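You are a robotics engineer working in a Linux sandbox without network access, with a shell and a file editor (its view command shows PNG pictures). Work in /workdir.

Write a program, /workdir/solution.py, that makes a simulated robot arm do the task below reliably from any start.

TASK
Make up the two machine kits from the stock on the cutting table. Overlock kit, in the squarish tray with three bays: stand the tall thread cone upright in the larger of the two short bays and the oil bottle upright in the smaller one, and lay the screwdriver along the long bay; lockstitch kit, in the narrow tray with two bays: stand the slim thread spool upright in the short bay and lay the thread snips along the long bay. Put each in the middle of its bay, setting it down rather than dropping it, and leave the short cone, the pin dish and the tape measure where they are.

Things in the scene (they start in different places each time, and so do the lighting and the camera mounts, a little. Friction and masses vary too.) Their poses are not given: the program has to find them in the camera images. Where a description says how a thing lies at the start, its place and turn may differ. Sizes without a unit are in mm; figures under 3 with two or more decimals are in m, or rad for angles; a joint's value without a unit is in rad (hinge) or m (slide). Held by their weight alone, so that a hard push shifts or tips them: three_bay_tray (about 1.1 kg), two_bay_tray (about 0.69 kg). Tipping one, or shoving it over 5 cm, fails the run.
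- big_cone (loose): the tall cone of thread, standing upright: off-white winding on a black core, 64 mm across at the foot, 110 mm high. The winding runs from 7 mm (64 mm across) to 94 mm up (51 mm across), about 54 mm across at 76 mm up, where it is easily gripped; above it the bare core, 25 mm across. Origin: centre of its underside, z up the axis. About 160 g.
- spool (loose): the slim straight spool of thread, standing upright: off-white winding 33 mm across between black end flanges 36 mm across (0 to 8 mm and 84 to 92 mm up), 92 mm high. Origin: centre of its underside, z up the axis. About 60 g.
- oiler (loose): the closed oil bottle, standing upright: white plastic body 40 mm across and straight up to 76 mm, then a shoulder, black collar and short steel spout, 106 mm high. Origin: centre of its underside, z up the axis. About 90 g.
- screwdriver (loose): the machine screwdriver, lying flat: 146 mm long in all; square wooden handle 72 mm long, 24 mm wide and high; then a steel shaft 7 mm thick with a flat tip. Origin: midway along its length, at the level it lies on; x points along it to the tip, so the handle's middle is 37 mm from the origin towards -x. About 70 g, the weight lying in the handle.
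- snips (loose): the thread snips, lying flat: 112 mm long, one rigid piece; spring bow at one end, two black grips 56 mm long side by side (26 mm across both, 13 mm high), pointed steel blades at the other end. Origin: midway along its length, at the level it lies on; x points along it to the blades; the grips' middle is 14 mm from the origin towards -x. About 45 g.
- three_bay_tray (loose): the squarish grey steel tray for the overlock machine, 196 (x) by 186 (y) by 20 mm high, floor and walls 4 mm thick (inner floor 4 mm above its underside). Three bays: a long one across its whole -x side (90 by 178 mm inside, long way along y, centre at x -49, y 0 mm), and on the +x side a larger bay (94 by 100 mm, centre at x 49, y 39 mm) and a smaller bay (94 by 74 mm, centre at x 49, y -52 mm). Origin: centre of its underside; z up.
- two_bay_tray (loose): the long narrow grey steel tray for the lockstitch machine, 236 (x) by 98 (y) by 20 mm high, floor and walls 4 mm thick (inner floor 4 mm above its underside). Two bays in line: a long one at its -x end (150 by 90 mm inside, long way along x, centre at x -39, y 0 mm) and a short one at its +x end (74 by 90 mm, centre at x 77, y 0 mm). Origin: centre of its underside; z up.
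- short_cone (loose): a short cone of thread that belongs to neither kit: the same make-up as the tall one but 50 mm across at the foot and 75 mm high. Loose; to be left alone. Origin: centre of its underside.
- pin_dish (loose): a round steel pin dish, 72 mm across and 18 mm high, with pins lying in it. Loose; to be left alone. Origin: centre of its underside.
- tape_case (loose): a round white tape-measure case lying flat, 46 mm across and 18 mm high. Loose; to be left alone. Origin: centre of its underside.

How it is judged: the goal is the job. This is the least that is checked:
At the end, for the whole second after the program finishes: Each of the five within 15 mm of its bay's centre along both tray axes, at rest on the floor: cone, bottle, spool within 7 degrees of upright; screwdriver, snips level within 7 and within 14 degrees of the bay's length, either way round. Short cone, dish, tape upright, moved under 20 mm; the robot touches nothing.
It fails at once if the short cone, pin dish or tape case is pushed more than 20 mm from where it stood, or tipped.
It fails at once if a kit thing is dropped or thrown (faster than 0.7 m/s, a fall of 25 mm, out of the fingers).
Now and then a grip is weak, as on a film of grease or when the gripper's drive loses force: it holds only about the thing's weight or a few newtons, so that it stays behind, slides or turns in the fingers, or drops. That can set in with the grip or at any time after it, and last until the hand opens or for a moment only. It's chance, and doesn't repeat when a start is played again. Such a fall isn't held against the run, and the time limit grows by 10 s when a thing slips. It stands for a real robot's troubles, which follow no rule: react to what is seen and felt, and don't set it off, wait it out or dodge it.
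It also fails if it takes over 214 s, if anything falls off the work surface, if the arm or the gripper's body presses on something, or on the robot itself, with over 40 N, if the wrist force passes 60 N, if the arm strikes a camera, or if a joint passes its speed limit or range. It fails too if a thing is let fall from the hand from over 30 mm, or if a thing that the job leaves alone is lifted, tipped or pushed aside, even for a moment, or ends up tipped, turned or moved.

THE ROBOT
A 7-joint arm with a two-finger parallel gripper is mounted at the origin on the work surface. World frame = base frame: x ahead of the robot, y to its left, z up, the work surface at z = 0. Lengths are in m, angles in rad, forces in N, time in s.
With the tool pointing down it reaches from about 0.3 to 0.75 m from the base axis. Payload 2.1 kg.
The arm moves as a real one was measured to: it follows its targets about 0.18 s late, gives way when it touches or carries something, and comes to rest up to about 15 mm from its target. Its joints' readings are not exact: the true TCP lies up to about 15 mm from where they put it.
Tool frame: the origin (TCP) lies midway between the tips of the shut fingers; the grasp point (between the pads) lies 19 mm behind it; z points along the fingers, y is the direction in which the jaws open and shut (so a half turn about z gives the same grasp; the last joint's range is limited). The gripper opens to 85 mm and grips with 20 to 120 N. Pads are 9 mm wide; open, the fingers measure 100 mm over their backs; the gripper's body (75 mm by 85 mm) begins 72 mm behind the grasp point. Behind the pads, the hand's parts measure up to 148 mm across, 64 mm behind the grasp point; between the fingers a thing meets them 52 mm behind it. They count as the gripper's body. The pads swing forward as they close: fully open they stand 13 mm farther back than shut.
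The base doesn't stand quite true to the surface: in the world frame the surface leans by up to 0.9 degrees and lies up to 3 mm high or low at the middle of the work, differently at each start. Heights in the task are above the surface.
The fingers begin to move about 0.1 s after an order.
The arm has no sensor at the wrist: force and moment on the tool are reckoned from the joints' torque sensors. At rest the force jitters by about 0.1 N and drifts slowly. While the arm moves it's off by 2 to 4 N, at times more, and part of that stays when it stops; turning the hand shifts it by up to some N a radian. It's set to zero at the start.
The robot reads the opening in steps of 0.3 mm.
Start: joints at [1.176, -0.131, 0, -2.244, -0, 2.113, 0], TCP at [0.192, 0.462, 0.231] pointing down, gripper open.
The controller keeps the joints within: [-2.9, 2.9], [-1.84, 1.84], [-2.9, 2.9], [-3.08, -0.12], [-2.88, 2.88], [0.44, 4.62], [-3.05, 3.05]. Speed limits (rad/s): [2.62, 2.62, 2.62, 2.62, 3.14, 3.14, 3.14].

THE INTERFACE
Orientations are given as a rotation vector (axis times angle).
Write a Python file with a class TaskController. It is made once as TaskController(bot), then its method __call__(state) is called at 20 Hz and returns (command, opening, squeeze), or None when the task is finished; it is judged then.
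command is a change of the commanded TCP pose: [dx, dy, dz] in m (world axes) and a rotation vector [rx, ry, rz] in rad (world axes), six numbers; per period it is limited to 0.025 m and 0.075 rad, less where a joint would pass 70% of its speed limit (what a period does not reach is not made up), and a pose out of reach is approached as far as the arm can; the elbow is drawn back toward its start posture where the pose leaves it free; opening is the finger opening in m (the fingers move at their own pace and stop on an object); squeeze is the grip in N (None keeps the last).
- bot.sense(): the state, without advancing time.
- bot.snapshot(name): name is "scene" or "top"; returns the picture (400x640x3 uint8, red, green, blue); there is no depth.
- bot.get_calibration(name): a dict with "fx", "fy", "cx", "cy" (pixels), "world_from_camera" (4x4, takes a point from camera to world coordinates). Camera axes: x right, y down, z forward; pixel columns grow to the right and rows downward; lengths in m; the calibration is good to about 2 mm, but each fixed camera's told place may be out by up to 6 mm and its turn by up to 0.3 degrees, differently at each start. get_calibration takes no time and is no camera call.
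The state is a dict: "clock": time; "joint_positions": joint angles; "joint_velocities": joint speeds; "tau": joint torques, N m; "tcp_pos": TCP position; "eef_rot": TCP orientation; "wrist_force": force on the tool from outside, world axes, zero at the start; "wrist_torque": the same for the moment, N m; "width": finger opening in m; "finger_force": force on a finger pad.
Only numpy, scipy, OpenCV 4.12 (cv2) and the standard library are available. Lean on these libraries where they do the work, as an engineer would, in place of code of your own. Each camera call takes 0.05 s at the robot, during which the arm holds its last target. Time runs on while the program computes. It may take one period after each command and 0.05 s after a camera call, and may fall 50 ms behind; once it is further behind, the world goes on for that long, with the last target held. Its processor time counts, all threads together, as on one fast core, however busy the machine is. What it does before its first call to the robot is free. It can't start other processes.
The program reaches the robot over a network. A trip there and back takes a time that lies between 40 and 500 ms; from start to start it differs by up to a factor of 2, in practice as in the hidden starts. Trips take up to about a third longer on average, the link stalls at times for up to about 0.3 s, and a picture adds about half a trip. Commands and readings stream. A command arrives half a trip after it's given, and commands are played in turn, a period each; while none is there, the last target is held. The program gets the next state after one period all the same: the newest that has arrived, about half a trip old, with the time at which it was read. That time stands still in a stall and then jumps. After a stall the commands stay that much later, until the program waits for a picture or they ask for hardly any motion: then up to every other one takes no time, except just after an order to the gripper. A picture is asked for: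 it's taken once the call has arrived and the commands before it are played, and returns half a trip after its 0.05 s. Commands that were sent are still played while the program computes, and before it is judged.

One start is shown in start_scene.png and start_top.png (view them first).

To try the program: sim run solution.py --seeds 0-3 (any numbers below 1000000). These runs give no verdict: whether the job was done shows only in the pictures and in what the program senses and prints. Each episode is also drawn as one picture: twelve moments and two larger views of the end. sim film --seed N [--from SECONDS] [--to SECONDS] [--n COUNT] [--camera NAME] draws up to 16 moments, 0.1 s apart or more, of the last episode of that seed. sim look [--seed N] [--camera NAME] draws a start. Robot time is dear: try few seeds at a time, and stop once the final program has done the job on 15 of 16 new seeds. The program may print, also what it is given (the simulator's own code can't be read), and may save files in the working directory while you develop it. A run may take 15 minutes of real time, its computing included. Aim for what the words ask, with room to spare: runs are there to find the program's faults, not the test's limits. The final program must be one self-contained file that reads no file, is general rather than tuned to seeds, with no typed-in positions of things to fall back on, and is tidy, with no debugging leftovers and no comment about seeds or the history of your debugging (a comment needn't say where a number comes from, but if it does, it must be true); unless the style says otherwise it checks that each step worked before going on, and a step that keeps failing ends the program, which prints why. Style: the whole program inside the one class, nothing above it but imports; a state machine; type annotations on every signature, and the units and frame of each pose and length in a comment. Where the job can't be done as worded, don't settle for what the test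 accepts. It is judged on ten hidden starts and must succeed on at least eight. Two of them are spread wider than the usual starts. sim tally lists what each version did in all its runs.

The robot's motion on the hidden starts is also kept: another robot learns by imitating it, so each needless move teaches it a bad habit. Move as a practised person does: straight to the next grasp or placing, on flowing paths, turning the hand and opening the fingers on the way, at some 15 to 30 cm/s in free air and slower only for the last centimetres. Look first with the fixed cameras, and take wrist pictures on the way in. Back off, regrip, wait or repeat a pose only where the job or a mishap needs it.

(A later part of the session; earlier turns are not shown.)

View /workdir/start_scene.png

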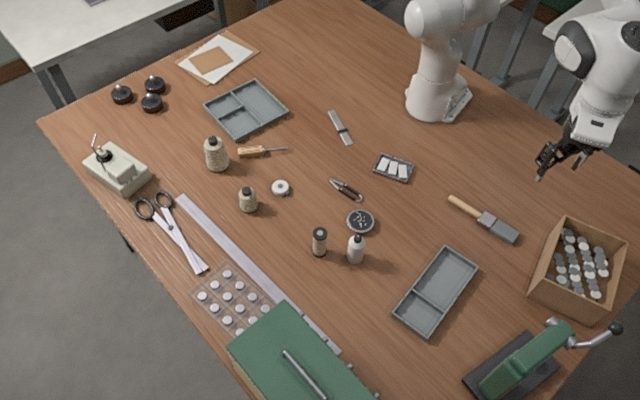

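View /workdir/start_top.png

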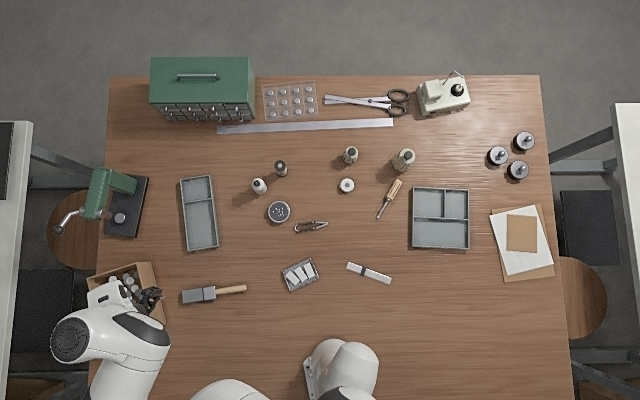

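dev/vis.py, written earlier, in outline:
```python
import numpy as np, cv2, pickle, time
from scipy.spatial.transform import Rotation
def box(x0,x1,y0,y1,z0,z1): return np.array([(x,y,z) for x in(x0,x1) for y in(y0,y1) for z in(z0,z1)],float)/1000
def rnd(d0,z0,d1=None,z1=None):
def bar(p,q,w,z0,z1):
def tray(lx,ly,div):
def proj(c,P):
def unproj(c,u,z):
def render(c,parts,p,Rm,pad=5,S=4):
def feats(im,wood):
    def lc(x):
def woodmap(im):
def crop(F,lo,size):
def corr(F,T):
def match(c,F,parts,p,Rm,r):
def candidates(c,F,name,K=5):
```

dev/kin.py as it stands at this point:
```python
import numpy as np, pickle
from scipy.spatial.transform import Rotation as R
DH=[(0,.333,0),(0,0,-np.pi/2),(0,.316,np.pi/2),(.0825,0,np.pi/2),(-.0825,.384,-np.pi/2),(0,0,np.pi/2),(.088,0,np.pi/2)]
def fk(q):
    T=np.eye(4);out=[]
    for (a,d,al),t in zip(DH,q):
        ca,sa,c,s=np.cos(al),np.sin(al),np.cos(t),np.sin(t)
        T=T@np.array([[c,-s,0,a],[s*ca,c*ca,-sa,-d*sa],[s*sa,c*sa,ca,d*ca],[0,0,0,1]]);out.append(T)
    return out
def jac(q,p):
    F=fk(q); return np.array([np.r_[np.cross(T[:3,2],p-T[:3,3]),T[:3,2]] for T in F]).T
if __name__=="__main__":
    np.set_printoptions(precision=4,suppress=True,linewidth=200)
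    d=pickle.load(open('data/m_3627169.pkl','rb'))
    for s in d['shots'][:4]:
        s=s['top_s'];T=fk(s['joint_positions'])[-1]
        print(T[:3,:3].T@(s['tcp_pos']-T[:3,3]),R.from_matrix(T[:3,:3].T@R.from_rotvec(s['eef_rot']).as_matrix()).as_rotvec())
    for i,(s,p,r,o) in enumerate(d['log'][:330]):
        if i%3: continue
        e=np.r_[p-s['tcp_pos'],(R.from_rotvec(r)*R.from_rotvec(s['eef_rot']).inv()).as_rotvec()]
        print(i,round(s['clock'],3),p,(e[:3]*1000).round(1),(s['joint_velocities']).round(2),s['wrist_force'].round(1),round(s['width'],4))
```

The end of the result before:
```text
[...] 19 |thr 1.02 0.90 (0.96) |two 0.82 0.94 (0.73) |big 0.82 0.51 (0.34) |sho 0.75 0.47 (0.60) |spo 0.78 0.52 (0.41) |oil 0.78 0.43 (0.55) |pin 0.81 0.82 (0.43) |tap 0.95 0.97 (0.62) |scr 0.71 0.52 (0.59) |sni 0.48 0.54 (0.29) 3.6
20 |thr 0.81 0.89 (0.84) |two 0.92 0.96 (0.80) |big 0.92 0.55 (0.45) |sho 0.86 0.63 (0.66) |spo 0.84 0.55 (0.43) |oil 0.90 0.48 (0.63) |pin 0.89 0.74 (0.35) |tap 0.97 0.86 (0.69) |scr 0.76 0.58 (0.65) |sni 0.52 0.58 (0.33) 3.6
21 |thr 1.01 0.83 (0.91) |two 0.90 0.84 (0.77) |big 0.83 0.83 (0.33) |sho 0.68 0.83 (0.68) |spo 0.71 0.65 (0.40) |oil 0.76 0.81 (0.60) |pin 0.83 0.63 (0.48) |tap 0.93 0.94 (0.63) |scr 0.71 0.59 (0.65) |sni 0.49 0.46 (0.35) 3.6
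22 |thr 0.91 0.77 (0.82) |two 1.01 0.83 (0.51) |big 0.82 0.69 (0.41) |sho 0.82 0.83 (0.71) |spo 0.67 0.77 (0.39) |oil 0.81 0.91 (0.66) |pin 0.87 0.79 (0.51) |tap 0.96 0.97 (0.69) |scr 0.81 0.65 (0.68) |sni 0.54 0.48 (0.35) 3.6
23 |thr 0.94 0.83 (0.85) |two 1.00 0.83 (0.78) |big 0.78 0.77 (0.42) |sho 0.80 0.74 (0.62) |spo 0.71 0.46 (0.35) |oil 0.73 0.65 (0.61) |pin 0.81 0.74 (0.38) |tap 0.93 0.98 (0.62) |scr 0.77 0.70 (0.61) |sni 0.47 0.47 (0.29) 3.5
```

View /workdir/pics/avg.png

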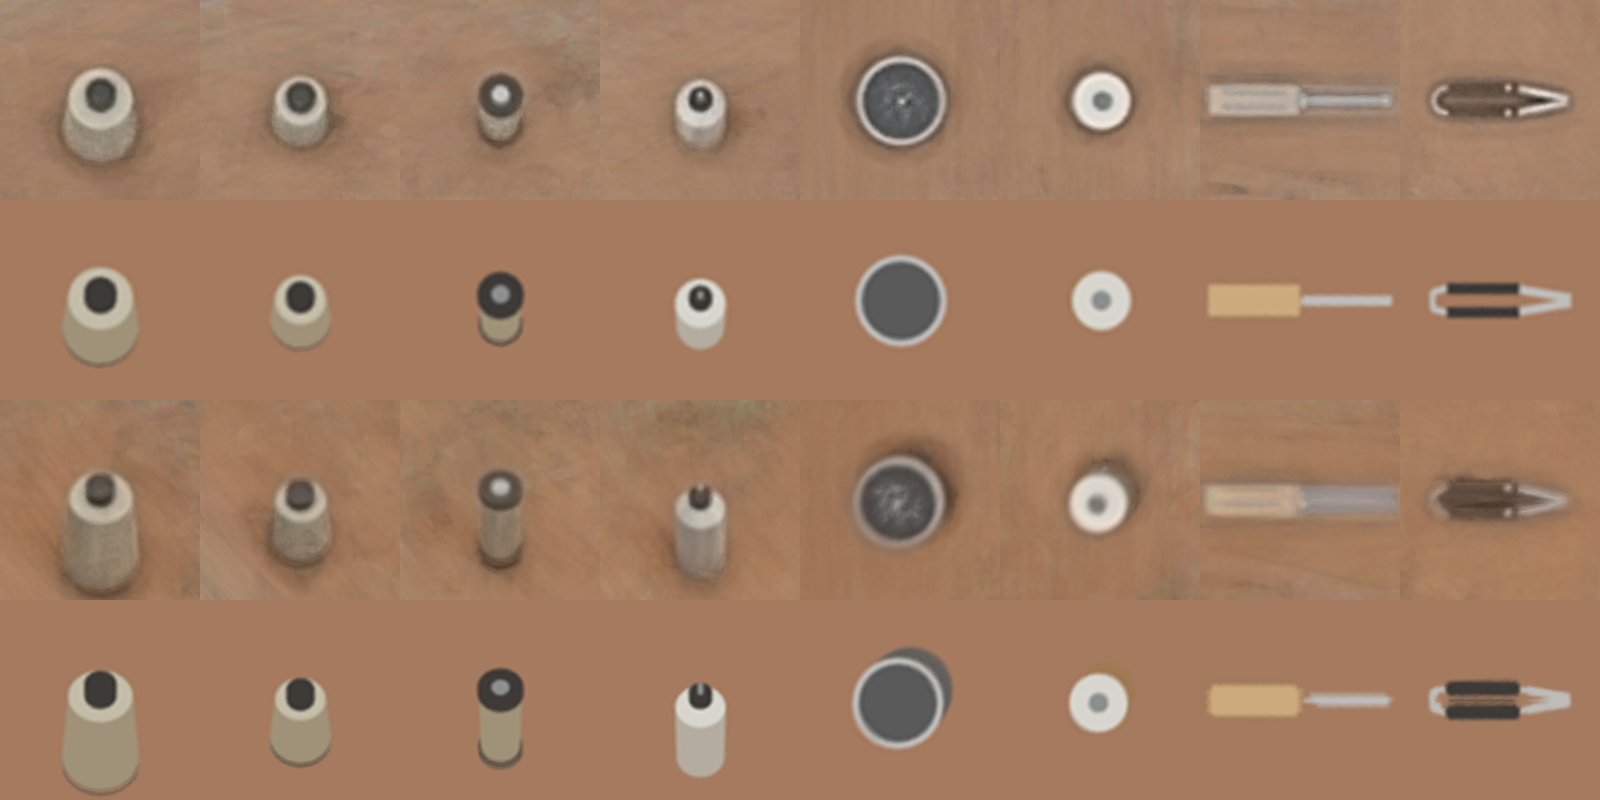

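```bash
cd /workdir; cat > dev/cap.py <<'E'
import sys; sys.path.insert(0,'dev')
from vis import *
from kin import fk
import glob
from scipy.optimize import least_squares
np.set_printoptions(precision=4,suppress=True,linewidth=200)
shots=[]
for f in sorted(glob.glob('data/m_*.pkl')):
    d=pickle.load(open(f,'rb'))
    for s in d['shots']:
        for n in('top','scene'): shots.append((d['cal'][n],s[n],s[n+'_s']['joint_positions'],n))
for s in range(24):
    d=pickle.load(open(f'data/s_{s:03d}.pkl','rb'))
    for n in('top','scene'): shots.append((d[n+'_cal'],d[n],d['state']['joint_positions'],n))
def frame(q):
    q=q.copy();q[6]=0; return fk(q)[6]
obs=[];tiles=[]
for c,im,q,n in shots:
    T=frame(q); u=proj(c,T[:3,:3]@[0,0,-.07]+T[:3,3])
    lo=np.round(u).astype(int)-40; W=crop(im,lo,(80,80)); W=cv2.resize(W,None,fx=4,fy=4,interpolation=cv2.INTER_CUBIC)
    g=W[...,2]; m=((g<135)&(W[...,0].astype(int)-W[...,2]<22)).astype('u1'); m=cv2.morphologyEx(m,cv2.MORPH_OPEN,np.ones((9,9)))
    best=None
    for k in cv2.findContours(m,cv2.RETR_EXTERNAL,cv2.CHAIN_APPROX_NONE)[0]:
        if cv2.contourArea(k)<4000: continue
        e=cv2.fitEllipse(k)
        if abs(cv2.contourArea(k)/(np.pi*e[1][0]*e[1][1]/4)-1)<.01 and np.hypot(e[0][0]-160,e[0][1]-160)<70 and cv2.contourArea(k)/cv2.contourArea(cv2.convexHull(k))>.97: best=k
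    if best is not None:
        obs.append((c,T,(best[::10,0]+.5)/4-.5+lo)); cv2.drawContours(W,[best],0,(0,255,0))
    tiles.append(cv2.resize(W,(200,200)))
cv2.imwrite('pics/cap.png',np.vstack([np.hstack(tiles[i:i+8]) for i in range(0,48,8)])[...,::-1])
def res(x,shape):
    out=[]
    nrm=np.array([x[3],x[4],-1]);nrm/=np.linalg.norm(nrm)
    for c,T,u in obs:
        Tc=np.linalg.inv(T)@c['world_from_camera']; d=np.c_[(u-(c['cx'],c['cy']))/c['fx'],np.ones(len(u))]@Tc[:3,:3].T
        P=Tc[:3,3]+d*(((x[:3]-Tc[:3,3])@nrm)/(d@nrm))[:,None]
        m=P.mean(0); out+=list(np.linalg.norm(P-m,axis=1)-x[5])+list((m-x[:3])*.5)
    return np.array(out)*1000
r=least_squares(res,[0,0,-.07,0,0,.03],args=(0,)); print(len(obs),r.x,r.fun.std())
E
python3 dev/cap.py
```

View /workdir/pics/cap.png

```text
18 [-0.0011 -0.0028 -0.0752  0.252   0.0589  0.034 ] 1.0755915093051316
```

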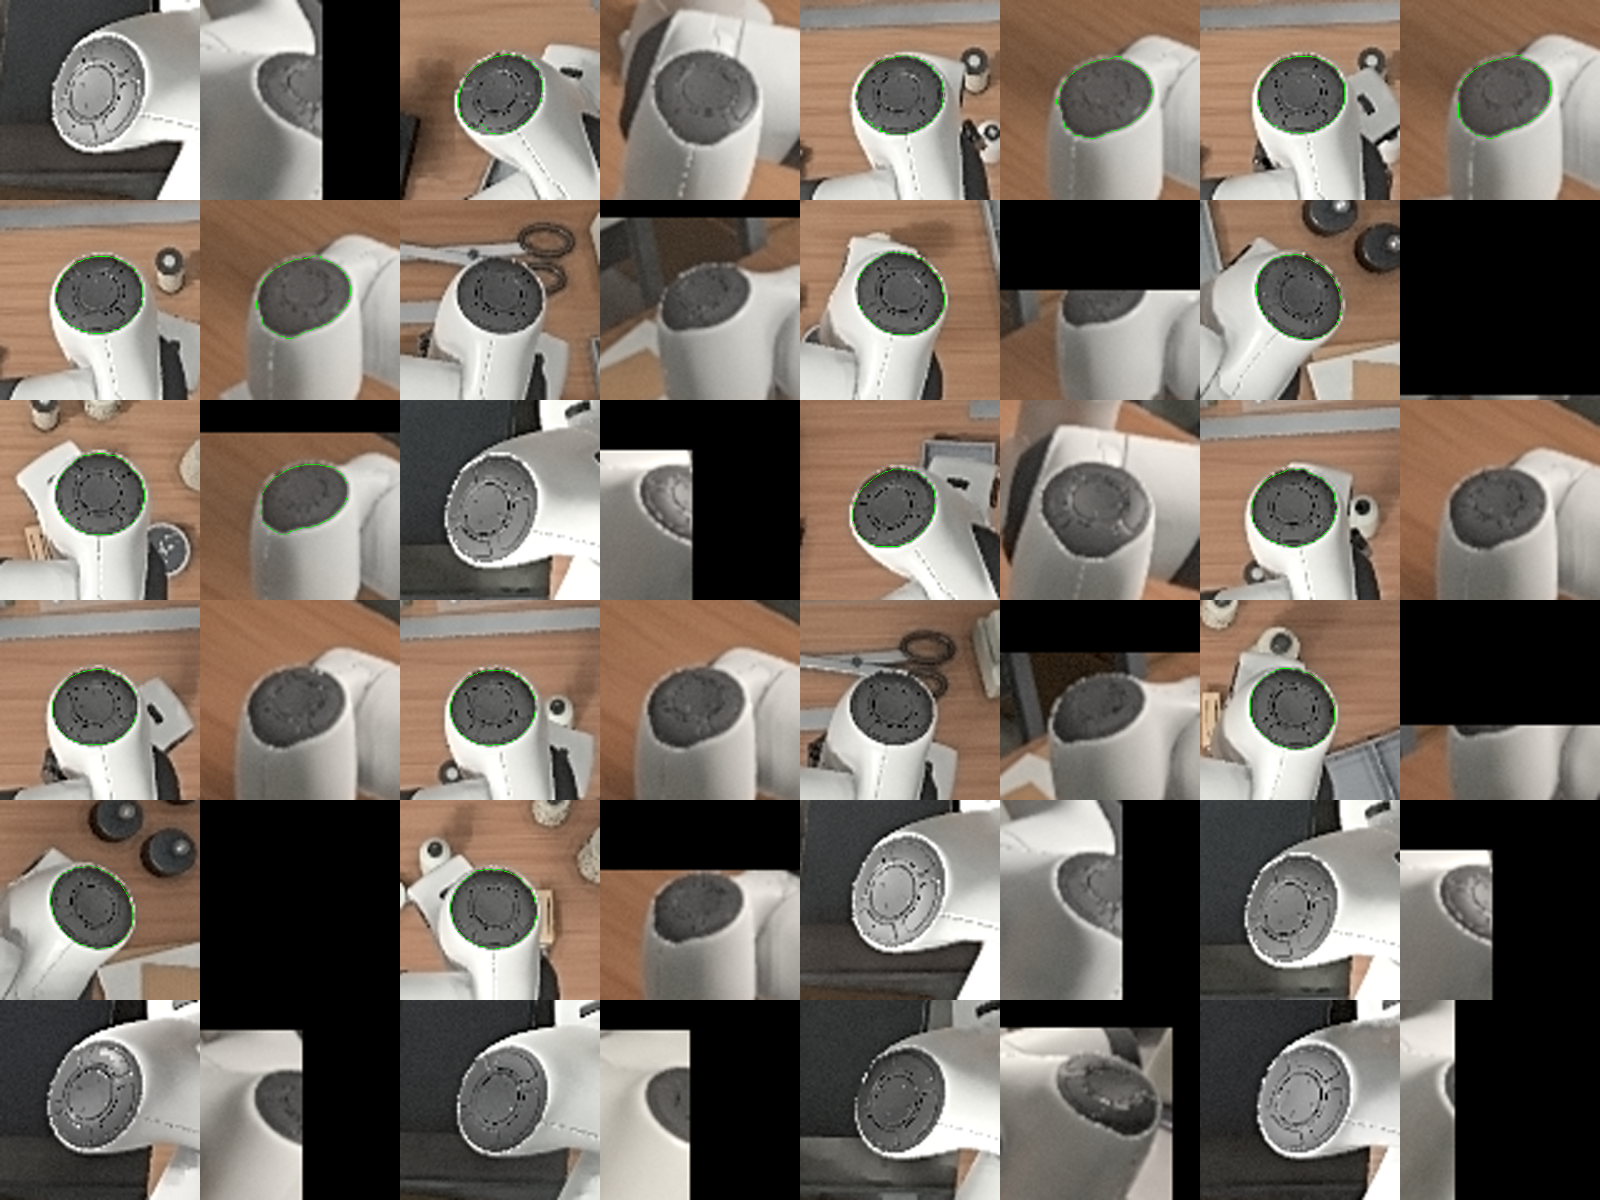

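```bash
cd /workdir; cat > dev/fric.py <<'E'
import sys; sys.path.insert(0,'dev')
from kin import *
from scipy.optimize import least_squares
np.set_printoptions(precision=2,suppress=True,linewidth=200)
rows=[]
for f in('data/m_3627169.pkl','data/close.pkl'):
    d=pickle.load(open(f,'rb')); L=d['log']; sg=np.zeros(7); q0=L[0][0]['joint_positions']
    for i,(s,p,r,o) in enumerate(L):
        q=s['joint_positions']; sg=np.clip(sg+(q-q0)/.001,-1,1); q0=q
        if i>12 and i+1<len(L) and np.abs(L[i-11][1]-p).max()<1e-6 and np.abs(L[i-11][2]-r).max()<1e-6 and np.abs(L[i+1][1]-p).max()+np.abs(L[i+1][2]-r).max()>1e-7:
            e=np.r_[p-s['tcp_pos'],(R.from_rotvec(r)*R.from_rotvec(s['eef_rot']).inv()).as_rotvec()]
            rows.append((q,s['tcp_pos'],sg.copy(),e))
W=np.r_[[1000]*3,[200]*3]
def pred(x,q,p,sg):
    J=jac(q,p); T=fk(q)[-1]; Jf=jac(q,T[:3,3]+.107*T[:3,2])
    K=np.diag([40,30,50,25,35,25,10])+Jf.T@np.diag([x[7]]*3+[x[8]]*3)@Jf
    return J@np.linalg.solve(K,x[:7]*sg)
r=least_squares(lambda x:np.concatenate([(pred(x,q,p,sg)-e)*W for q,p,sg,e in rows]),[.5]*7+[400,15],x_scale=[.1]*7+[100,5])
print(r.x,r.fun.std())
for q,p,sg,e in rows: print(sg,e*W,(e-pred(r.x,q,p,sg))*W)
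E
python3 dev/fric.py
```

```text
[   1.84    4.07    1.5     0.94    0.7     0.67    1.06 1586.88   52.03] 1.9877842494057327
[-1.    0.99  1.    1.    0.99  0.99 -0.98] [ 5.3   5.81 -0.9   2.58  1.22  2.76] [ 0.33  0.96  2.82  0.01 -0.33 -0.16]
[-1.   -0.97  1.   -1.   -0.97  1.   -1.  ] [-3.72 -4.36  1.64 -0.67 -3.21  5.68] [-0.98 -2.74 -0.96 -1.83  0.07  2.28]
[-1.   -0.95  1.   -0.99 -0.97  0.99  1.  ] [-4.19 -1.75  1.79 -1.01 -3.29 -2.51] [-1.6   0.75 -0.81  0.84  0.5   0.42]
[-1.   -0.97  1.   -0.94 -0.96  0.97  1.  ] [-3.86 -1.6   2.1  -1.12 -3.46 -2.57] [-1.26  1.01 -0.57  0.86  0.3   0.37]
[-1.    0.99  1.    1.    0.99 -1.   -0.96] [ 5.39  0.61 -0.13  3.73  1.21  3.37] [ 1.58 -0.76  2.52 -0.08 -1.41  0.47]
[-1.   -0.98  0.97 -0.97 -0.99  1.   -1.  ] [-5.21 -4.61  1.31 -2.33 -2.76  5.48] [-1.9  -3.18 -1.45 -1.09  0.71  2.21]
[-1.    0.96  1.    1.   -0.95 -1.    1.  ] [ 3.75 -2.45 -0.1   2.05  1.54 -3.79] [ 2.55  1.15  2.42  2.66 -2.78 -0.75]
[-0.96  0.98  1.   -0.97  1.    0.99 -1.  ] [ 1.21 -1.36 11.17 -2.38 -6.26 -1.61] [-3.15  0.46  8.51 -0.18 -2.75  1.29]
```

```bash
cd /workdir; cat > dev/part_head.py <<'E'
from collections import deque
from dataclasses import dataclass, field
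from enum import Enum, auto
from itertools import permutations, product
from typing import Any, Callable, Generator, Optional

import cv2
import numpy as np
from scipy.spatial.transform import Rotation


class TaskController:
    """Makes up the overlock and lockstitch kits.

    Solid models of the things and of the hand are matched to the two fixed cameras' pictures. One
    Kalman filter turns the matches into the things' places and into corrections of the cameras,
    the table's plane and the joint readings. A state machine then picks and places.

    Lengths are in m, angles in rad and forces in N unless a comment says mm or px. A pose is a
    4x4 matrix that takes points from the frame it names to the world frame. Tool poses are true
    ones (corrected for the joint readings' errors) unless they are called "read" or "sent".
    """

    Array = np.ndarray
    Part = tuple[np.ndarray, tuple[int, int, int]]  # convex solid: corners (m, own frame), colour
    Command = tuple[np.ndarray, float, float]
    Steps = Generator[Command, None, Any]

    @dataclass
    class Thing:
        """A loose thing and what is known of it."""
        name: str
        parts: list  # its look, in order of rising z
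        bulk: list  # what to keep clear of, mm, own frame: (x0, y0, x1, y1, radius, top) capsules
        slot: int  # index of its x and y (m, world) in the filter's state
        turns: bool  # whether its turn about its own z shows
        rest: np.ndarray = field(default_factory=lambda: np.eye(3))  # orientation, table frame
        lift: float = 0.0  # m, height of its origin above the table
        found: bool = False

E
cat > dev/part_vis.py <<'E'
    # Nominal colours (red, green, blue).
    WOOD, HANDLE, HANDLE_SIDE = (165, 122, 95), (212, 178, 135), (160, 122, 85)
    THREAD, THREAD_SIDE = (200, 192, 172), (158, 142, 116)
    WHITE, WHITE_SIDE = (218, 215, 207), (178, 168, 154)
    STEEL, GREY, GREY_SIDE = (190, 188, 185), (140, 143, 142), (100, 92, 85)
    BLACK, GLOSS, SHADE, FINGER = (70, 66, 62), (62, 50, 42), (105, 76, 58), (112, 98, 88)

    CAMERAS = ("top", "scene")
    SEARCH_AREA = ((0.30, 0.82), (-0.58, 0.58))  # m, world x and y: what the arm can reach

    # Where the filter's state keeps its corrections: each camera's turn (rad) and shift (m) in
    # world axes; the table's height (m) at TABLE_MIDDLE and its two slopes; the joints' offsets.
    CAMERA_SLOT = {"top": 0, "scene": 6}
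    TABLE_SLOT, JOINT_SLOT, THING_SLOT = slice(12, 15), slice(15, 22), 22
    TABLE_MIDDLE = (0.55, 0.0)  # m, world
    PRIOR = 2 * ([0.002] * 3 + [0.003] * 3) + [0.002, 0.008, 0.008] + [0.007] * 7

    # The arm's links: modified Denavit-Hartenberg a (m), d (m) and alpha (quarter turns).
    LINKS = ((0, 0.333, 0), (0, 0, -1), (0, 0.316, 1), (0.0825, 0, 1), (-0.0825, 0.384, -1),
             (0, 0, 1), (0.088, 0, 1))
    TOOL_LENGTH = 0.2984  # m, from the last joint's frame to the TCP
    HAND_MARK = (0.0, 0.0, -0.11)  # m, tool frame: the point that a match of the hand stands for
    CAP_CENTRE = (0.0, 0.0, -0.0755)  # m, last joint's frame at zero angle: the wrist's dark cap
    CAP_TILT = -0.25  # about that frame's y

    # ------------------------------------------------------------------ geometry

    @staticmethod
    def _pose(rotation: Array, position: Any) -> Array:
        pose = np.eye(4)
        pose[:3, :3], pose[:3, 3] = rotation, position
        return pose

    @staticmethod
    def _turn(x: float = 0.0, y: float = 0.0, z: float = 0.0) -> Array:
        """Rotation matrix of a rotation vector."""
        return cv2.Rodrigues(np.array([x, y, z], float))[0]

    @staticmethod
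    def _apply(pose: Array, points: Any) -> Array:
        return np.asarray(points) @ pose[:3, :3].T + pose[:3, 3]

    def _frames(self, joints: Array) -> list[Array]:
        """Poses of the seven joints' frames and, last, of the tool."""
        pose, frames = np.eye(4), []
        for (a, d, k), c, s in zip(self.LINKS, np.cos(joints), np.sin(joints)):
            m = 1 - abs(k)
            pose = pose @ [[c, -s, 0, a], [s * m, c * m, -k, -d * k], [s * k, c * k, m, d * m],
                           [0, 0, 0, 1]]
            frames.append(pose)
        return frames + [pose @ self._pose(np.eye(3), (0, 0, self.TOOL_LENGTH))]

    @staticmethod
    def _jacobian(frames: list[Array], point: Array) -> Array:
        """6x7 Jacobian (world axes) of a point (m, world) that moves with the tool."""
        joints = np.array(frames[:7])
        axes = joints[:, :3, 2]
        return np.hstack([np.cross(axes, point - joints[:, :3, 3]), axes]).T

    # ------------------------------------------------------------------ solid models (given in mm)

    @staticmethod
    def _box(x0: float, x1: float, y0: float, y1: float, z0: float, z1: float) -> Array:
        return np.array(list(product((x0, x1), (y0, y1), (z0, z1)))) / 1000

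    @staticmethod
    def _round(*rings: tuple[float, float]) -> Array:
        """Solid about the z axis through rings of (diameter, z)."""
        a = np.linspace(0, 2 * np.pi, 24, endpoint=False)
        return np.vstack([np.c_[d / 2 * np.cos(a), d / 2 * np.sin(a), np.full(24, z)]
                          for d, z in rings]) / 1000

    @staticmethod
    def _bar(ends: Any, width: float, z0: float, z1: float) -> Array:
        """Bar with rounded ends around two (x, y) points."""
        a = np.linspace(0, 2 * np.pi, 8, endpoint=False)
        ring = width / 2 * np.c_[np.cos(a), np.sin(a)]
        return np.array([(*(end + r), z) for end in ends for r in ring for z in (z0, z1)]) / 1000

    def _make_things(self) -> dict[str, Thing]:
        """All the loose things, in their own frames."""
        box, rnd, bar = self._box, self._round, self._bar

        def tray(x: float, y: float, dividers: list) -> tuple[list, list, bool]:
            walls = [(-x, x, -y, 4 - y), (-x, x, y - 4, y), (-x, 4 - x, -y, y), (x - 4, x, -y, y)]
            walls += dividers
            return ([(box(-x, x, -y, y, 4, 4), self.GREY)]
                    + [(box(*w, 2, 20), self.GREY_SIDE) for w in walls]
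                    + [(box(*w, 20, 20), self.GREY) for w in walls],
                    [(w[0] + 2, w[2] + 2, w[1] - 2, w[3] - 2, 2, 20) for w in walls], True)

        def upright(parts: list, *steps: tuple[float, float]) -> tuple[list, list, bool]:
            return parts, [(0, 0, 0, 0, radius, top) for radius, top in steps], False

        def cone(foot: float, neck: float, wound: float, core: float, top: float) -> tuple:
            return upright([(rnd((foot, 0), (foot, 6)), self.GLOSS),
                            (rnd((foot, 6), (neck, wound)), self.THREAD_SIDE),
                            (rnd((neck, wound)), self.THREAD),
                            (rnd((core, wound), (core - 2, top)), self.BLACK)],
                           (foot / 2, wound / 2), ((foot + neck) / 4, wound), (core / 2, top))

        models = {
            "three_bay_tray": tray(98, 93, [(-4, 0, -91, 91), (-2, 96, -15, -11)]),
            "two_bay_tray": tray(118, 49, [(36, 40, -47, 47)]),
            "big_cone": cone(64, 51, 94, 25, 110),
            "short_cone": cone(50, 40, 62, 23, 75),
            "spool": upright([(rnd((36, 0), (36, 8)), self.GLOSS),
                              (rnd((33, 8), (33, 84)), self.THREAD_SIDE),
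                              (rnd((36, 84), (36, 92)), self.BLACK), (rnd((14, 92)), self.STEEL)],
                             (18, 92)),
            "oiler": upright([(rnd((40, 0), (40, 76)), self.WHITE_SIDE),
                              (rnd((40, 76), (20, 86)), self.WHITE),
                              (rnd((18, 86), (18, 96)), self.BLACK),
                              (rnd((4, 96), (4, 106)), self.GREY)], (20, 82), (9, 106)),
            "pin_dish": upright([(rnd((68, 0), (72, 18)), self.SHADE), (rnd((72, 18)), self.STEEL),
                                 (rnd((63, 18)), (90, 90, 90))], (36, 18)),
            "tape_case": upright([(rnd((46, 0), (46, 18)), self.HANDLE_SIDE),
                                  (rnd((46, 18)), self.WHITE), (rnd((15, 18)), self.GREY)],
                                 (25, 18)),
            "screwdriver": ([(box(-1, 73, -3.5, 3.5, 9, 15), self.STEEL),
                             (box(-73, -1, -12, 12, 0, 24), self.HANDLE_SIDE),
                             (box(-73, -1, -12, 12, 24, 24), self.HANDLE)],
                            [(-66, 0, -8, 0, 12, 24), (0, 0, 70, 0, 4, 16)], True),
            "snips": ([(box(-50, 30, -7, 7, 0, 0), self.SHADE)]
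                      + [(bar(ends * (1, s), width, 5, 9), self.STEEL) for s in (-1, 1)
                         for ends, width in ((np.array([(14, 9), (52, 1)]), 6),
                                             (np.array([(-42, 10), (-51, 8)]), 3),
                                             (np.array([(-51, 8), (-55, 0)]), 3))]
                      + [(box(-42, 14, 6 * s, 13 * s, 0, 13), self.GLOSS) for s in (-1, 1)]
                      + [(rnd((5, 13)) + (0.007, 0.009 * s, 0), self.STEEL) for s in (-1, 1)],
                      [(-44, 0, 14, 0, 13, 13), (14, 0, 50, 0, 7, 10)], True),
        }
        return {name: self.Thing(name, parts, bulk, self.THING_SLOT + 2 * i, turns)
                for i, (name, (parts, bulk, turns)) in enumerate(models.items())}

    @staticmethod
    def _knuckle(opening: float) -> Array:
        """(y, z) in mm, tool frame, of the joint at which a finger rides on its 57.5 mm link."""
        y = opening * 500 + 7.6
        return np.array([y, np.sqrt(57.5 ** 2 - (y - 13.2) ** 2) - 118.7])

    def _pad_setback(self, opening: float) -> float:
        """How far (m) the fingertips stand behind the TCP at an opening (m)."""
        return (self._knuckle(0.0)[1] - self._knuckle(opening)[1]) / 1000

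    def _hand_parts(self, opening: float) -> list[Part]:
        """The wrist and gripper at an opening (m), tool frame, in order of rising z."""
        def link(start: Array, end: Array, width: float, half_depth: float) -> Array:
            return self._bar((start, end), width, -half_depth, half_depth)[:, [2, 0, 1]]

        knuckle, pivot, drive = self._knuckle(opening), np.array([13.2, -118.7]), (30.6, -124.7)
        y, z = knuckle
        swing = np.arctan2(*(self._knuckle(0.085) - pivot)) - np.arctan2(*(knuckle - pivot))
        elbow = drive + self._turn(z=swing)[:2, :2] @ (31.5, -4.1)
        heel = knuckle + (19, -6)
        finger = [(link(np.array(drive), elbow, 12, 6), self.GLOSS),
                  (link(elbow, heel, 13, 13), self.GLOSS),
                  (link(pivot, knuckle, 13, 17), self.GLOSS),
                  (link(knuckle, heel, 12, 7.5), self.GLOSS),
                  (self._box(-7.5, 7.5, y, y + 5.5, z, z + 37), self.GLOSS),
                  (self._box(-9.5, 9.5, y - 6.5, y, z + 7, z + 41), self.FINGER),
                  (self._box(-4.5, 4.5, y - 7.6, y, z + 41, z + 61.5), self.FINGER)]
        palm = np.array([(x, s * w, h) for x in (-14.5, 14.5) for s in (-1, 1)
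                         for w, h in ((36, -146), (41, -123), (18, -90))]) / 1000
        grip = self._box(0, 88, -30, 30, -240, -207) @ self._turn(z=np.pi / 4).T
        return ([(self._round((88, -290), (88, -200)), self.WHITE), (grip, self.WHITE),
                 (self._round((74, -192), (74, -146)), self.GLOSS), (palm, self.GLOSS)]
                + [(corners * (1, s, 1), colour) for corners, colour in finger for s in (-1, 1)])

    # ------------------------------------------------------------------ the filter

    def _project(self, camera: str, points: Array, belief: Array) -> Array:
        """Pixels at which a camera sees points (m, world)."""
        lens, slot = self.lenses[camera], self.CAMERA_SLOT[camera]
        told = lens["world_from_camera"]
        seen = ((points - told[:3, 3] - belief[slot + 3:slot + 6])
                @ (self._turn(*belief[slot:slot + 3]) @ told[:3, :3]))
        return seen[..., :2] / seen[..., 2:] * (lens["fx"], lens["fy"]) + (lens["cx"], lens["cy"])

    def _on_table(self, xy: Any, lift: float, rest: Array, belief: Array) -> Array:
        """Pose of a frame `lift` m above the table at xy (m, world), turned by `rest` on it."""
        height, slope_x, slope_y = belief[self.TABLE_SLOT]
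        z = height + (np.asarray(xy) - self.TABLE_MIDDLE) @ (slope_x, slope_y) + lift
        return self._pose(self._turn(slope_y, -slope_x) @ rest, (*xy, z))

    def _thing_pose(self, thing: Thing, belief: Optional[Array] = None) -> Array:
        belief = self.belief if belief is None else belief
        return self._on_table(belief[thing.slot:thing.slot + 2], thing.lift, thing.rest, belief)

    def _slopes(self, measure: Callable[[Array], Array]) -> Array:
        """Derivative of a function of the filter's state."""
        now = measure(self.belief)
        return np.array([measure(self.belief + step) - now
                         for step in 1e-5 * np.eye(len(self.belief))]).T / 1e-5

    def _fuse(self, measure: Callable[[Array], Array], seen: Array, noise: float) -> bool:
        """Kalman update with one measurement; refuses one that is far from what was expected."""
        slopes, surprise = self._slopes(measure), seen - measure(self.belief)
        spread = slopes @ self.doubt @ slopes.T + noise ** 2 * np.eye(len(seen))
        if surprise @ np.linalg.solve(spread, surprise) > 20:
            return False
        gain = np.linalg.solve(spread, slopes @ self.doubt).T
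        self.belief = self.belief + gain @ surprise
        self.doubt = self.doubt - gain @ spread @ gain.T
        return True

    def _put(self, thing: Thing, xy: Array, lift: float, rest: Array, doubt: float) -> None:
        """Starts a thing afresh at xy (m, world), known to within `doubt` m."""
        own = slice(thing.slot, thing.slot + 2)
        self.belief[own] = xy
        self.doubt[own, :] = self.doubt[:, own] = 0
        self.doubt[own, own] = doubt ** 2 * np.eye(2)
        thing.lift, thing.rest, thing.found = lift, rest, True

    # ------------------------------------------------------------------ matching models to pictures

    @staticmethod
    def _tones(picture: Array, wood: Any) -> Array:
        """Per pixel: brightness against the wood's (-1 to 1), and lack of its redness (0 to 1)."""
        own, ref = (np.log(np.asarray(x, np.float32) + 8) for x in (picture, wood))
        redness = (own[..., 0] - own[..., 1]) / np.maximum(ref[..., 0] - ref[..., 1], 0.1)
        return np.dstack([np.tanh(2 * (own[..., 1] - ref[..., 1])), np.clip(1 - redness, 0, 1)])

    @staticmethod
    def _features(tones: Array) -> Array:
        """Per pixel: the tones' capped gradients (4), the edge's direction (2), the tones (2)."""
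        smooth = cv2.GaussianBlur(tones, (0, 0), 0.7)
        gx, gy = (cv2.Sobel(smooth, -1, i, 1 - i, scale=0.125) for i in (1, 0))
        size = np.sqrt(gx * gx + gy * gy + 0.12 ** 2)
        xx, yy, xy = (p[..., 0] + p[..., 1] for p in (gx * gx, gy * gy, gx * gy))
        scale = 0.7 / (xx + yy + 0.08 ** 2)
        return np.dstack([gx / size, gy / size, (xx - yy) * scale, 2 * xy * scale, 0.5 * smooth])

    def _digest(self, picture: Array) -> Array:
        """A picture's tones, against the local colour of the wood."""
        small = cv2.resize(picture, None, fx=0.125, fy=0.125, interpolation=cv2.INTER_AREA)
        small = small.astype(np.float32)
        weight = (small[..., :1] > 1.15 * small[..., 1:2]) + np.full_like(small, 1e-3)
        wood = cv2.GaussianBlur(small * weight, (0, 0), 2) / cv2.GaussianBlur(weight, (0, 0), 2)
        return self._tones(picture, cv2.resize(wood, picture.shape[1::-1]))

    @staticmethod
    def _crop(image: Array, corner: Array, size: Any) -> Array:
        """Window of (width, height) px from a corner (px); the image's border is continued."""
        shift = np.array([[1.0, 0, -corner[0]], [0, 1.0, -corner[1]]])
        return cv2.warpAffine(image, shift, (int(size[0]), int(size[1])), flags=cv2.INTER_NEAREST,
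                              borderMode=cv2.BORDER_REPLICATE)

    def _render(self, camera: str, parts: list[Part], pose: Array, ground: tuple,
                shift: Any = 0.0) -> tuple[Array, Array, Array]:
        """A model's tones on a plain ground, the mask of it and its rim, and their corner (px)."""
        if (self.lenses[camera]["world_from_camera"][:3, 3] - pose[:3, 3]) @ pose[:3, 2] < 0:
            parts = parts[::-1]
        corners = self._apply(pose, np.vstack([part[0] for part in parts]))
        pixels = self._project(camera, corners, self.belief) + shift
        corner = np.floor(pixels.min(0)).astype(int) - 4
        width, height = np.ceil(pixels.max(0)).astype(int) + 5 - corner
        fine = np.zeros((4 * height, 4 * width, 4), np.uint8)  # four samples a pixel each way
        cv2.rectangle(fine, (0, 0), (4 * width, 4 * height), (*ground, 0), -1)
        outlines = np.round(((pixels - corner) * 4 + 1.5) * 16).astype(np.int32)
        for outline, (_, colour) in zip(
                np.split(outlines, np.cumsum([len(part[0]) for part in parts])), parts):
            cv2.fillConvexPoly(fine, cv2.convexHull(outline), (*colour, 255), cv2.LINE_8, 4)
        image = cv2.resize(fine, (width, height), interpolation=cv2.INTER_AREA)
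        mask = cv2.dilate((image[..., 3] > 0).astype(np.float32), np.ones((3, 3)))
        return self._tones(image[..., :3], self.WOOD), mask, corner

    @staticmethod
    def _likeness(image: Array, model: Array, mask: Array) -> Array:
        """For each shift of a masked model over an image: 1 if they are equal, 0 if unrelated."""
        model = model * mask[..., None]
        shared = sum(cv2.matchTemplate(image[..., i], model[..., i], cv2.TM_CCORR)
                     for i in range(image.shape[2]))
        energy = cv2.matchTemplate(np.einsum("ijk,ijk->ij", image, image), mask, cv2.TM_CCORR)
        return 2 * shared / (energy + np.sum(model * model))

    @staticmethod
    def _vertex(three: Any) -> float:
        """Where a parabola through values at -1, 0 and 1 peaks."""
        a, b, c = three
        return float(np.clip(0.5 * (a - c) / min(a - 2 * b + c, -1e-6), -1.5, 1.5))

    def _match(self, camera: str, parts: list[Part], pose: Array, reach: int, ground: tuple = WOOD,
               shift: Any = 0.0, channels: Any = slice(None)) -> tuple[float, Array]:
        """Best likeness of a posed model within `reach` px, and the shift (px) that gives it."""
        tones, mask, corner = self._render(camera, parts, pose, ground, shift)
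        window = self._crop(self.pictures[camera], corner - reach,
                            np.array(mask.shape[::-1]) + 2 * reach)
        scores = self._likeness(self._features(window)[..., channels],
                                self._features(tones)[..., channels], mask)
        _, best, _, (i, j) = cv2.minMaxLoc(scores[1:-1, 1:-1])
        peak = np.array([i + self._vertex(scores[j + 1, i:i + 3]),
                         j + self._vertex(scores[j:j + 3, i + 1])])
        return best, shift + peak + 1 - reach

    def _sight(self, camera: str, parts: list[Part], pose_of: Callable[[Array], Array], mark: Any,
               least: float, noise: float, **how: Any) -> bool:
        """Matches a model where the filter expects it and fuses the pixel of its point `mark`."""
        def pixel(belief: Array) -> Array:
            return self._project(camera, self._apply(pose_of(belief), mark), belief)

        expected, pose = pixel(self.belief), pose_of(self.belief)
        if not (np.all(expected > 15) and np.all(expected < (625, 385))):
            return False
        _, shift = self._match(camera, parts, pose, 11, **how)
        score, shift = self._match(camera, parts, pose, 2, shift=shift, **how)
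        return score > least and self._fuse(pixel, expected + shift, noise)

    def _sight_arm(self, camera: str, state: dict) -> bool:
        """Refines the joints' offsets from the wrist's cap and, where it shows, the gripper."""
        def frames(belief: Array) -> list[Array]:
            return self._frames(state["joint_positions"] + belief[self.JOINT_SLOT])

        seat = (self._pose(self._turn(z=-state["joint_positions"][6]), 0)
                @ self._pose(self._turn(y=self.CAP_TILT), self.CAP_CENTRE))
        light = [0, 2, 4, 5]  # the features of brightness edges
        seen = self._sight(camera, [(self._round((68, 0)), self.BLACK)],
                           lambda belief: frames(belief)[6] @ seat, np.zeros(3), 0.4,
                           0.4 if camera == "top" else 0.8, ground=self.WHITE, channels=light)
        if camera == "scene":
            seen = self._sight(camera, self._hand_parts(state["width"]),
                               lambda belief: frames(belief)[7], self.HAND_MARK, 0.35, 0.4,
                               channels=light)
        return seen

    def _mark(self, thing: Thing) -> Array:
        """The point (m, own frame) that a match of a thing stands for."""
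        return np.array([0, 0, 0.0007 * max(capsule[5] for capsule in thing.bulk)])

    def _slide(self, xy: Array, lift: float, shift: Array) -> Array:
        """Where a point `lift` m above xy (m, world) goes if it shifts (px) in the top picture."""
        points = np.array([(*xy, lift)]) + [(0, 0, 0), (0.01, 0, 0), (0, 0.01, 0)]
        pixels = self._project("top", points, self.belief)
        return xy + 0.01 * np.linalg.solve((pixels[1:] - pixels[0]).T, shift)

    def _candidates(self, thing: Thing, count: int) -> list[tuple[Array, float]]:
        """Rough places (m, world) and turns at which the top picture resembles a thing."""
        area = self._project("top", np.array(list(product(*self.SEARCH_AREA, [0]))), self.belief)
        start = area.min(0).astype(int)
        size = (area.max(0).astype(int) - start) // 2
        middle = np.array(self.TABLE_MIDDLE)
        origin = self._project("top", np.append(middle, 0), self.belief)
        yaws = np.arange(0, 2 * np.pi, np.pi / 12) if thing.turns else [0.0]
        scores = []
        for yaw in yaws:
            tones, mask, corner = self._render(
                "top", thing.parts, self._pose(self._turn(z=yaw), (*middle, 0)), self.WOOD)
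            tones, mask = cv2.pyrDown(tones), cv2.pyrDown(cv2.dilate(mask, np.ones((3, 3))))
            window = self._crop(self.pictures["top"], start + corner - origin.round(),
                                2 * (size + mask.shape[::-1] - 1))
            scores.append(self._likeness(cv2.pyrDown(window), tones, mask))
        best, found = np.max(scores, axis=0), []
        for _ in range(count):
            i, j = cv2.minMaxLoc(best)[3]
            xy = middle
            for _ in range(3):
                pixel = self._project("top", np.append(xy, 0), self.belief)
                xy = self._slide(xy, 0.0, start + (2 * i, 2 * j) - pixel)
            found.append((xy, yaws[int(np.argmax([score[j, i] for score in scores]))]))
            cv2.circle(best, (i, j), 5, -1, -1)
        return found

    def _settle(self, thing: Thing, xy: Array, rest: Array, lift: float, steps: tuple,
                ground: tuple = WOOD) -> tuple[float, Array, Array]:
        """Fits a thing to the top picture, turning it by each step: likeness, place, orientation."""
        def match(turn: float) -> tuple[float, Array]:
            pose = self._on_table(xy, lift, self._turn(z=turn) @ rest, self.belief)
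            return self._match("top", thing.parts, pose, 5, ground)

        for step in (*steps, 0.0):
            score, shift = match(0.0)
            if step:
                turn = step * self._vertex([match(-step)[0], score, match(step)[0]])
                rest = self._turn(z=turn) @ rest
            xy = self._slide(xy, lift + (rest @ self._mark(thing))[2], shift)
        return score, xy, rest

    def _survey_table(self) -> list[str]:
        """Finds every thing in the two pictures; returns the names of those it can't find."""
        rivals = []
        for thing in self.things.values():
            is_tray = thing.name.endswith("tray")
            tries = []
            for xy, yaw in self._candidates(thing, 1 if is_tray else 4):
                turns = np.arange(4) * np.pi / 2 if is_tray else [0, np.pi][:1 + thing.turns]
                tries += [self._settle(thing, xy, self._turn(z=yaw + turn), 0.0, ())
                          for turn in turns]
            for _, xy, rest in sorted(tries, key=lambda t: -t[0])[:3]:
                score, xy, rest = self._settle(thing, xy, rest, 0.0, (0.08,) if thing.turns else ())
                pose = self._on_table(xy, 0.0, rest, self.belief)
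                score += 0.5 * self._match("scene", thing.parts, pose, 10)[0]
                rivals.append((score / 1.5, thing, xy, rest))
        taken = []
        for score, thing, xy, rest in sorted(rivals, key=lambda rival: -rival[0]):
            if not thing.found and score > 0.3 and all(np.hypot(*(xy - p)) > 0.03 for p in taken):
                _, xy, rest = self._settle(thing, xy, rest, 0.0, (0.04, 0.02) if thing.turns else ())
                self._put(thing, xy, 0.0, rest, 0.02)
                taken.append(xy)
                for camera in self.CAMERAS:
                    self._sight_thing(camera, thing)
        return [name for name, thing in self.things.items() if not thing.found]

    def _sight_thing(self, camera: str, thing: Thing, ground: tuple = WOOD) -> bool:
        return self._sight(camera, thing.parts, lambda belief: self._thing_pose(thing, belief),
                           self._mark(thing), 0.3, 0.3 if camera == "top" else 0.5, ground=ground)
E
cat > dev/vtest.py <<'E'
import sys,time,pickle,glob
src=open('dev/part_head.py').read()+open('dev/part_vis.py').read()
exec(compile(src,'vis','exec'))
cv2.setNumThreads(1)
np.set_printoptions(precision=2,suppress=True,linewidth=220)
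class V(TaskController):
    def __init__(s,cal):
        s.lenses=cal; s.things=s._make_things(); s.belief=np.zeros(42); s.doubt=np.diag(np.r_[s.PRIOR,[1]*20]**2); s.pictures={}; s.meas=[]; s.sc=[]
    def _fuse(s,m,seen,noise):
        e=seen-m(s.belief); ok=super()._fuse(m,seen,noise); s.meas.append((m,seen,e,ok,s.last)); return ok
    def _match(s,*a,**k):
        r=super()._match(*a,**k); s.last=r[0]; return r
    def _sight_thing(s,c,t,*a):
        n=len(s.meas); r=super()._sight_thing(c,t,*a)
        s.sc.append((t.name,c,s.last,r,s.meas[-1] if len(s.meas)>n else None)); return r
def draw(v,im,cam,items,K=3):
    im=cv2.resize(im[...,::-1],None,fx=K,fy=K,interpolation=cv2.INTER_CUBIC)
    for parts,pose in items:
        for c,_ in parts:
            u=v._project(cam,v._apply(pose,c),v.belief)
            cv2.polylines(im,[cv2.convexHull(np.round(((u+.5)*K-.5)*16).astype('i4'))],True,(0,255,0),1,cv2.LINE_AA,4)
    return im
if __name__=="__main__":
    ims=[];R={}
    for f in sorted(glob.glob('data/s_*.pkl')):
        d=pickle.load(open(f,'rb')); t=time.process_time()
        v=V({n:d[n+'_cal'] for n in('top','scene')}); v.pictures={n:v._digest(d[n]) for n in v.CAMERAS}
        miss=v._survey_table(); t=time.process_time()-t
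        sc={(n,c):(x,r,m) for n,c,x,r,m in v.sc}
        print(f[-7:-4],miss,' '.join('%s %.2f%s %.2f%s'%(n[:3],sc[n,'top'][0],' !'[not sc[n,'top'][1]],sc[n,'scene'][0],' !'[not sc[n,'scene'][1]]) for n in v.things if (n,'top') in sc),round(t,2))
        for k,(x,r,m) in sc.items():
            if m: R.setdefault(k,[]).append(m[1]-m[0](v.belief))
        im=draw(v,d['top'],'top',[(t.parts[-1:] if not t.turns else t.parts,v._thing_pose(t)) for t in v.things.values() if t.found],1)
        for t in v.things.values():
            if t.found: cv2.putText(im,t.name[:3],tuple(v._project('top',v._thing_pose(t)[:3,3],v.belief).astype(int).tolist()),0,.35,(0,255,255))
        ims.append(im[90:320,130:520])
    for k,r in R.items(): print(k,np.mean(r,0),np.std(r,0),np.abs(r).max())
    cv2.imwrite('pics/all.png',np.vstack([np.hstack(ims[i:i+4]) for i in range(0,24,4)]))
E
python3 dev/vtest.py
```

View /workdir/pics/all.png

```text
Traceback (most recent call last):
  File "/workdir/dev/vtest.py", line 28, in <module>
    miss=v._survey_table(); t=time.process_time()-t
  File "vis", line 426, in _survey_table
  File "vis", line 406, in _settle
NameError: name 'Array' is not defined. Did you mean: 'self.Array'?
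```

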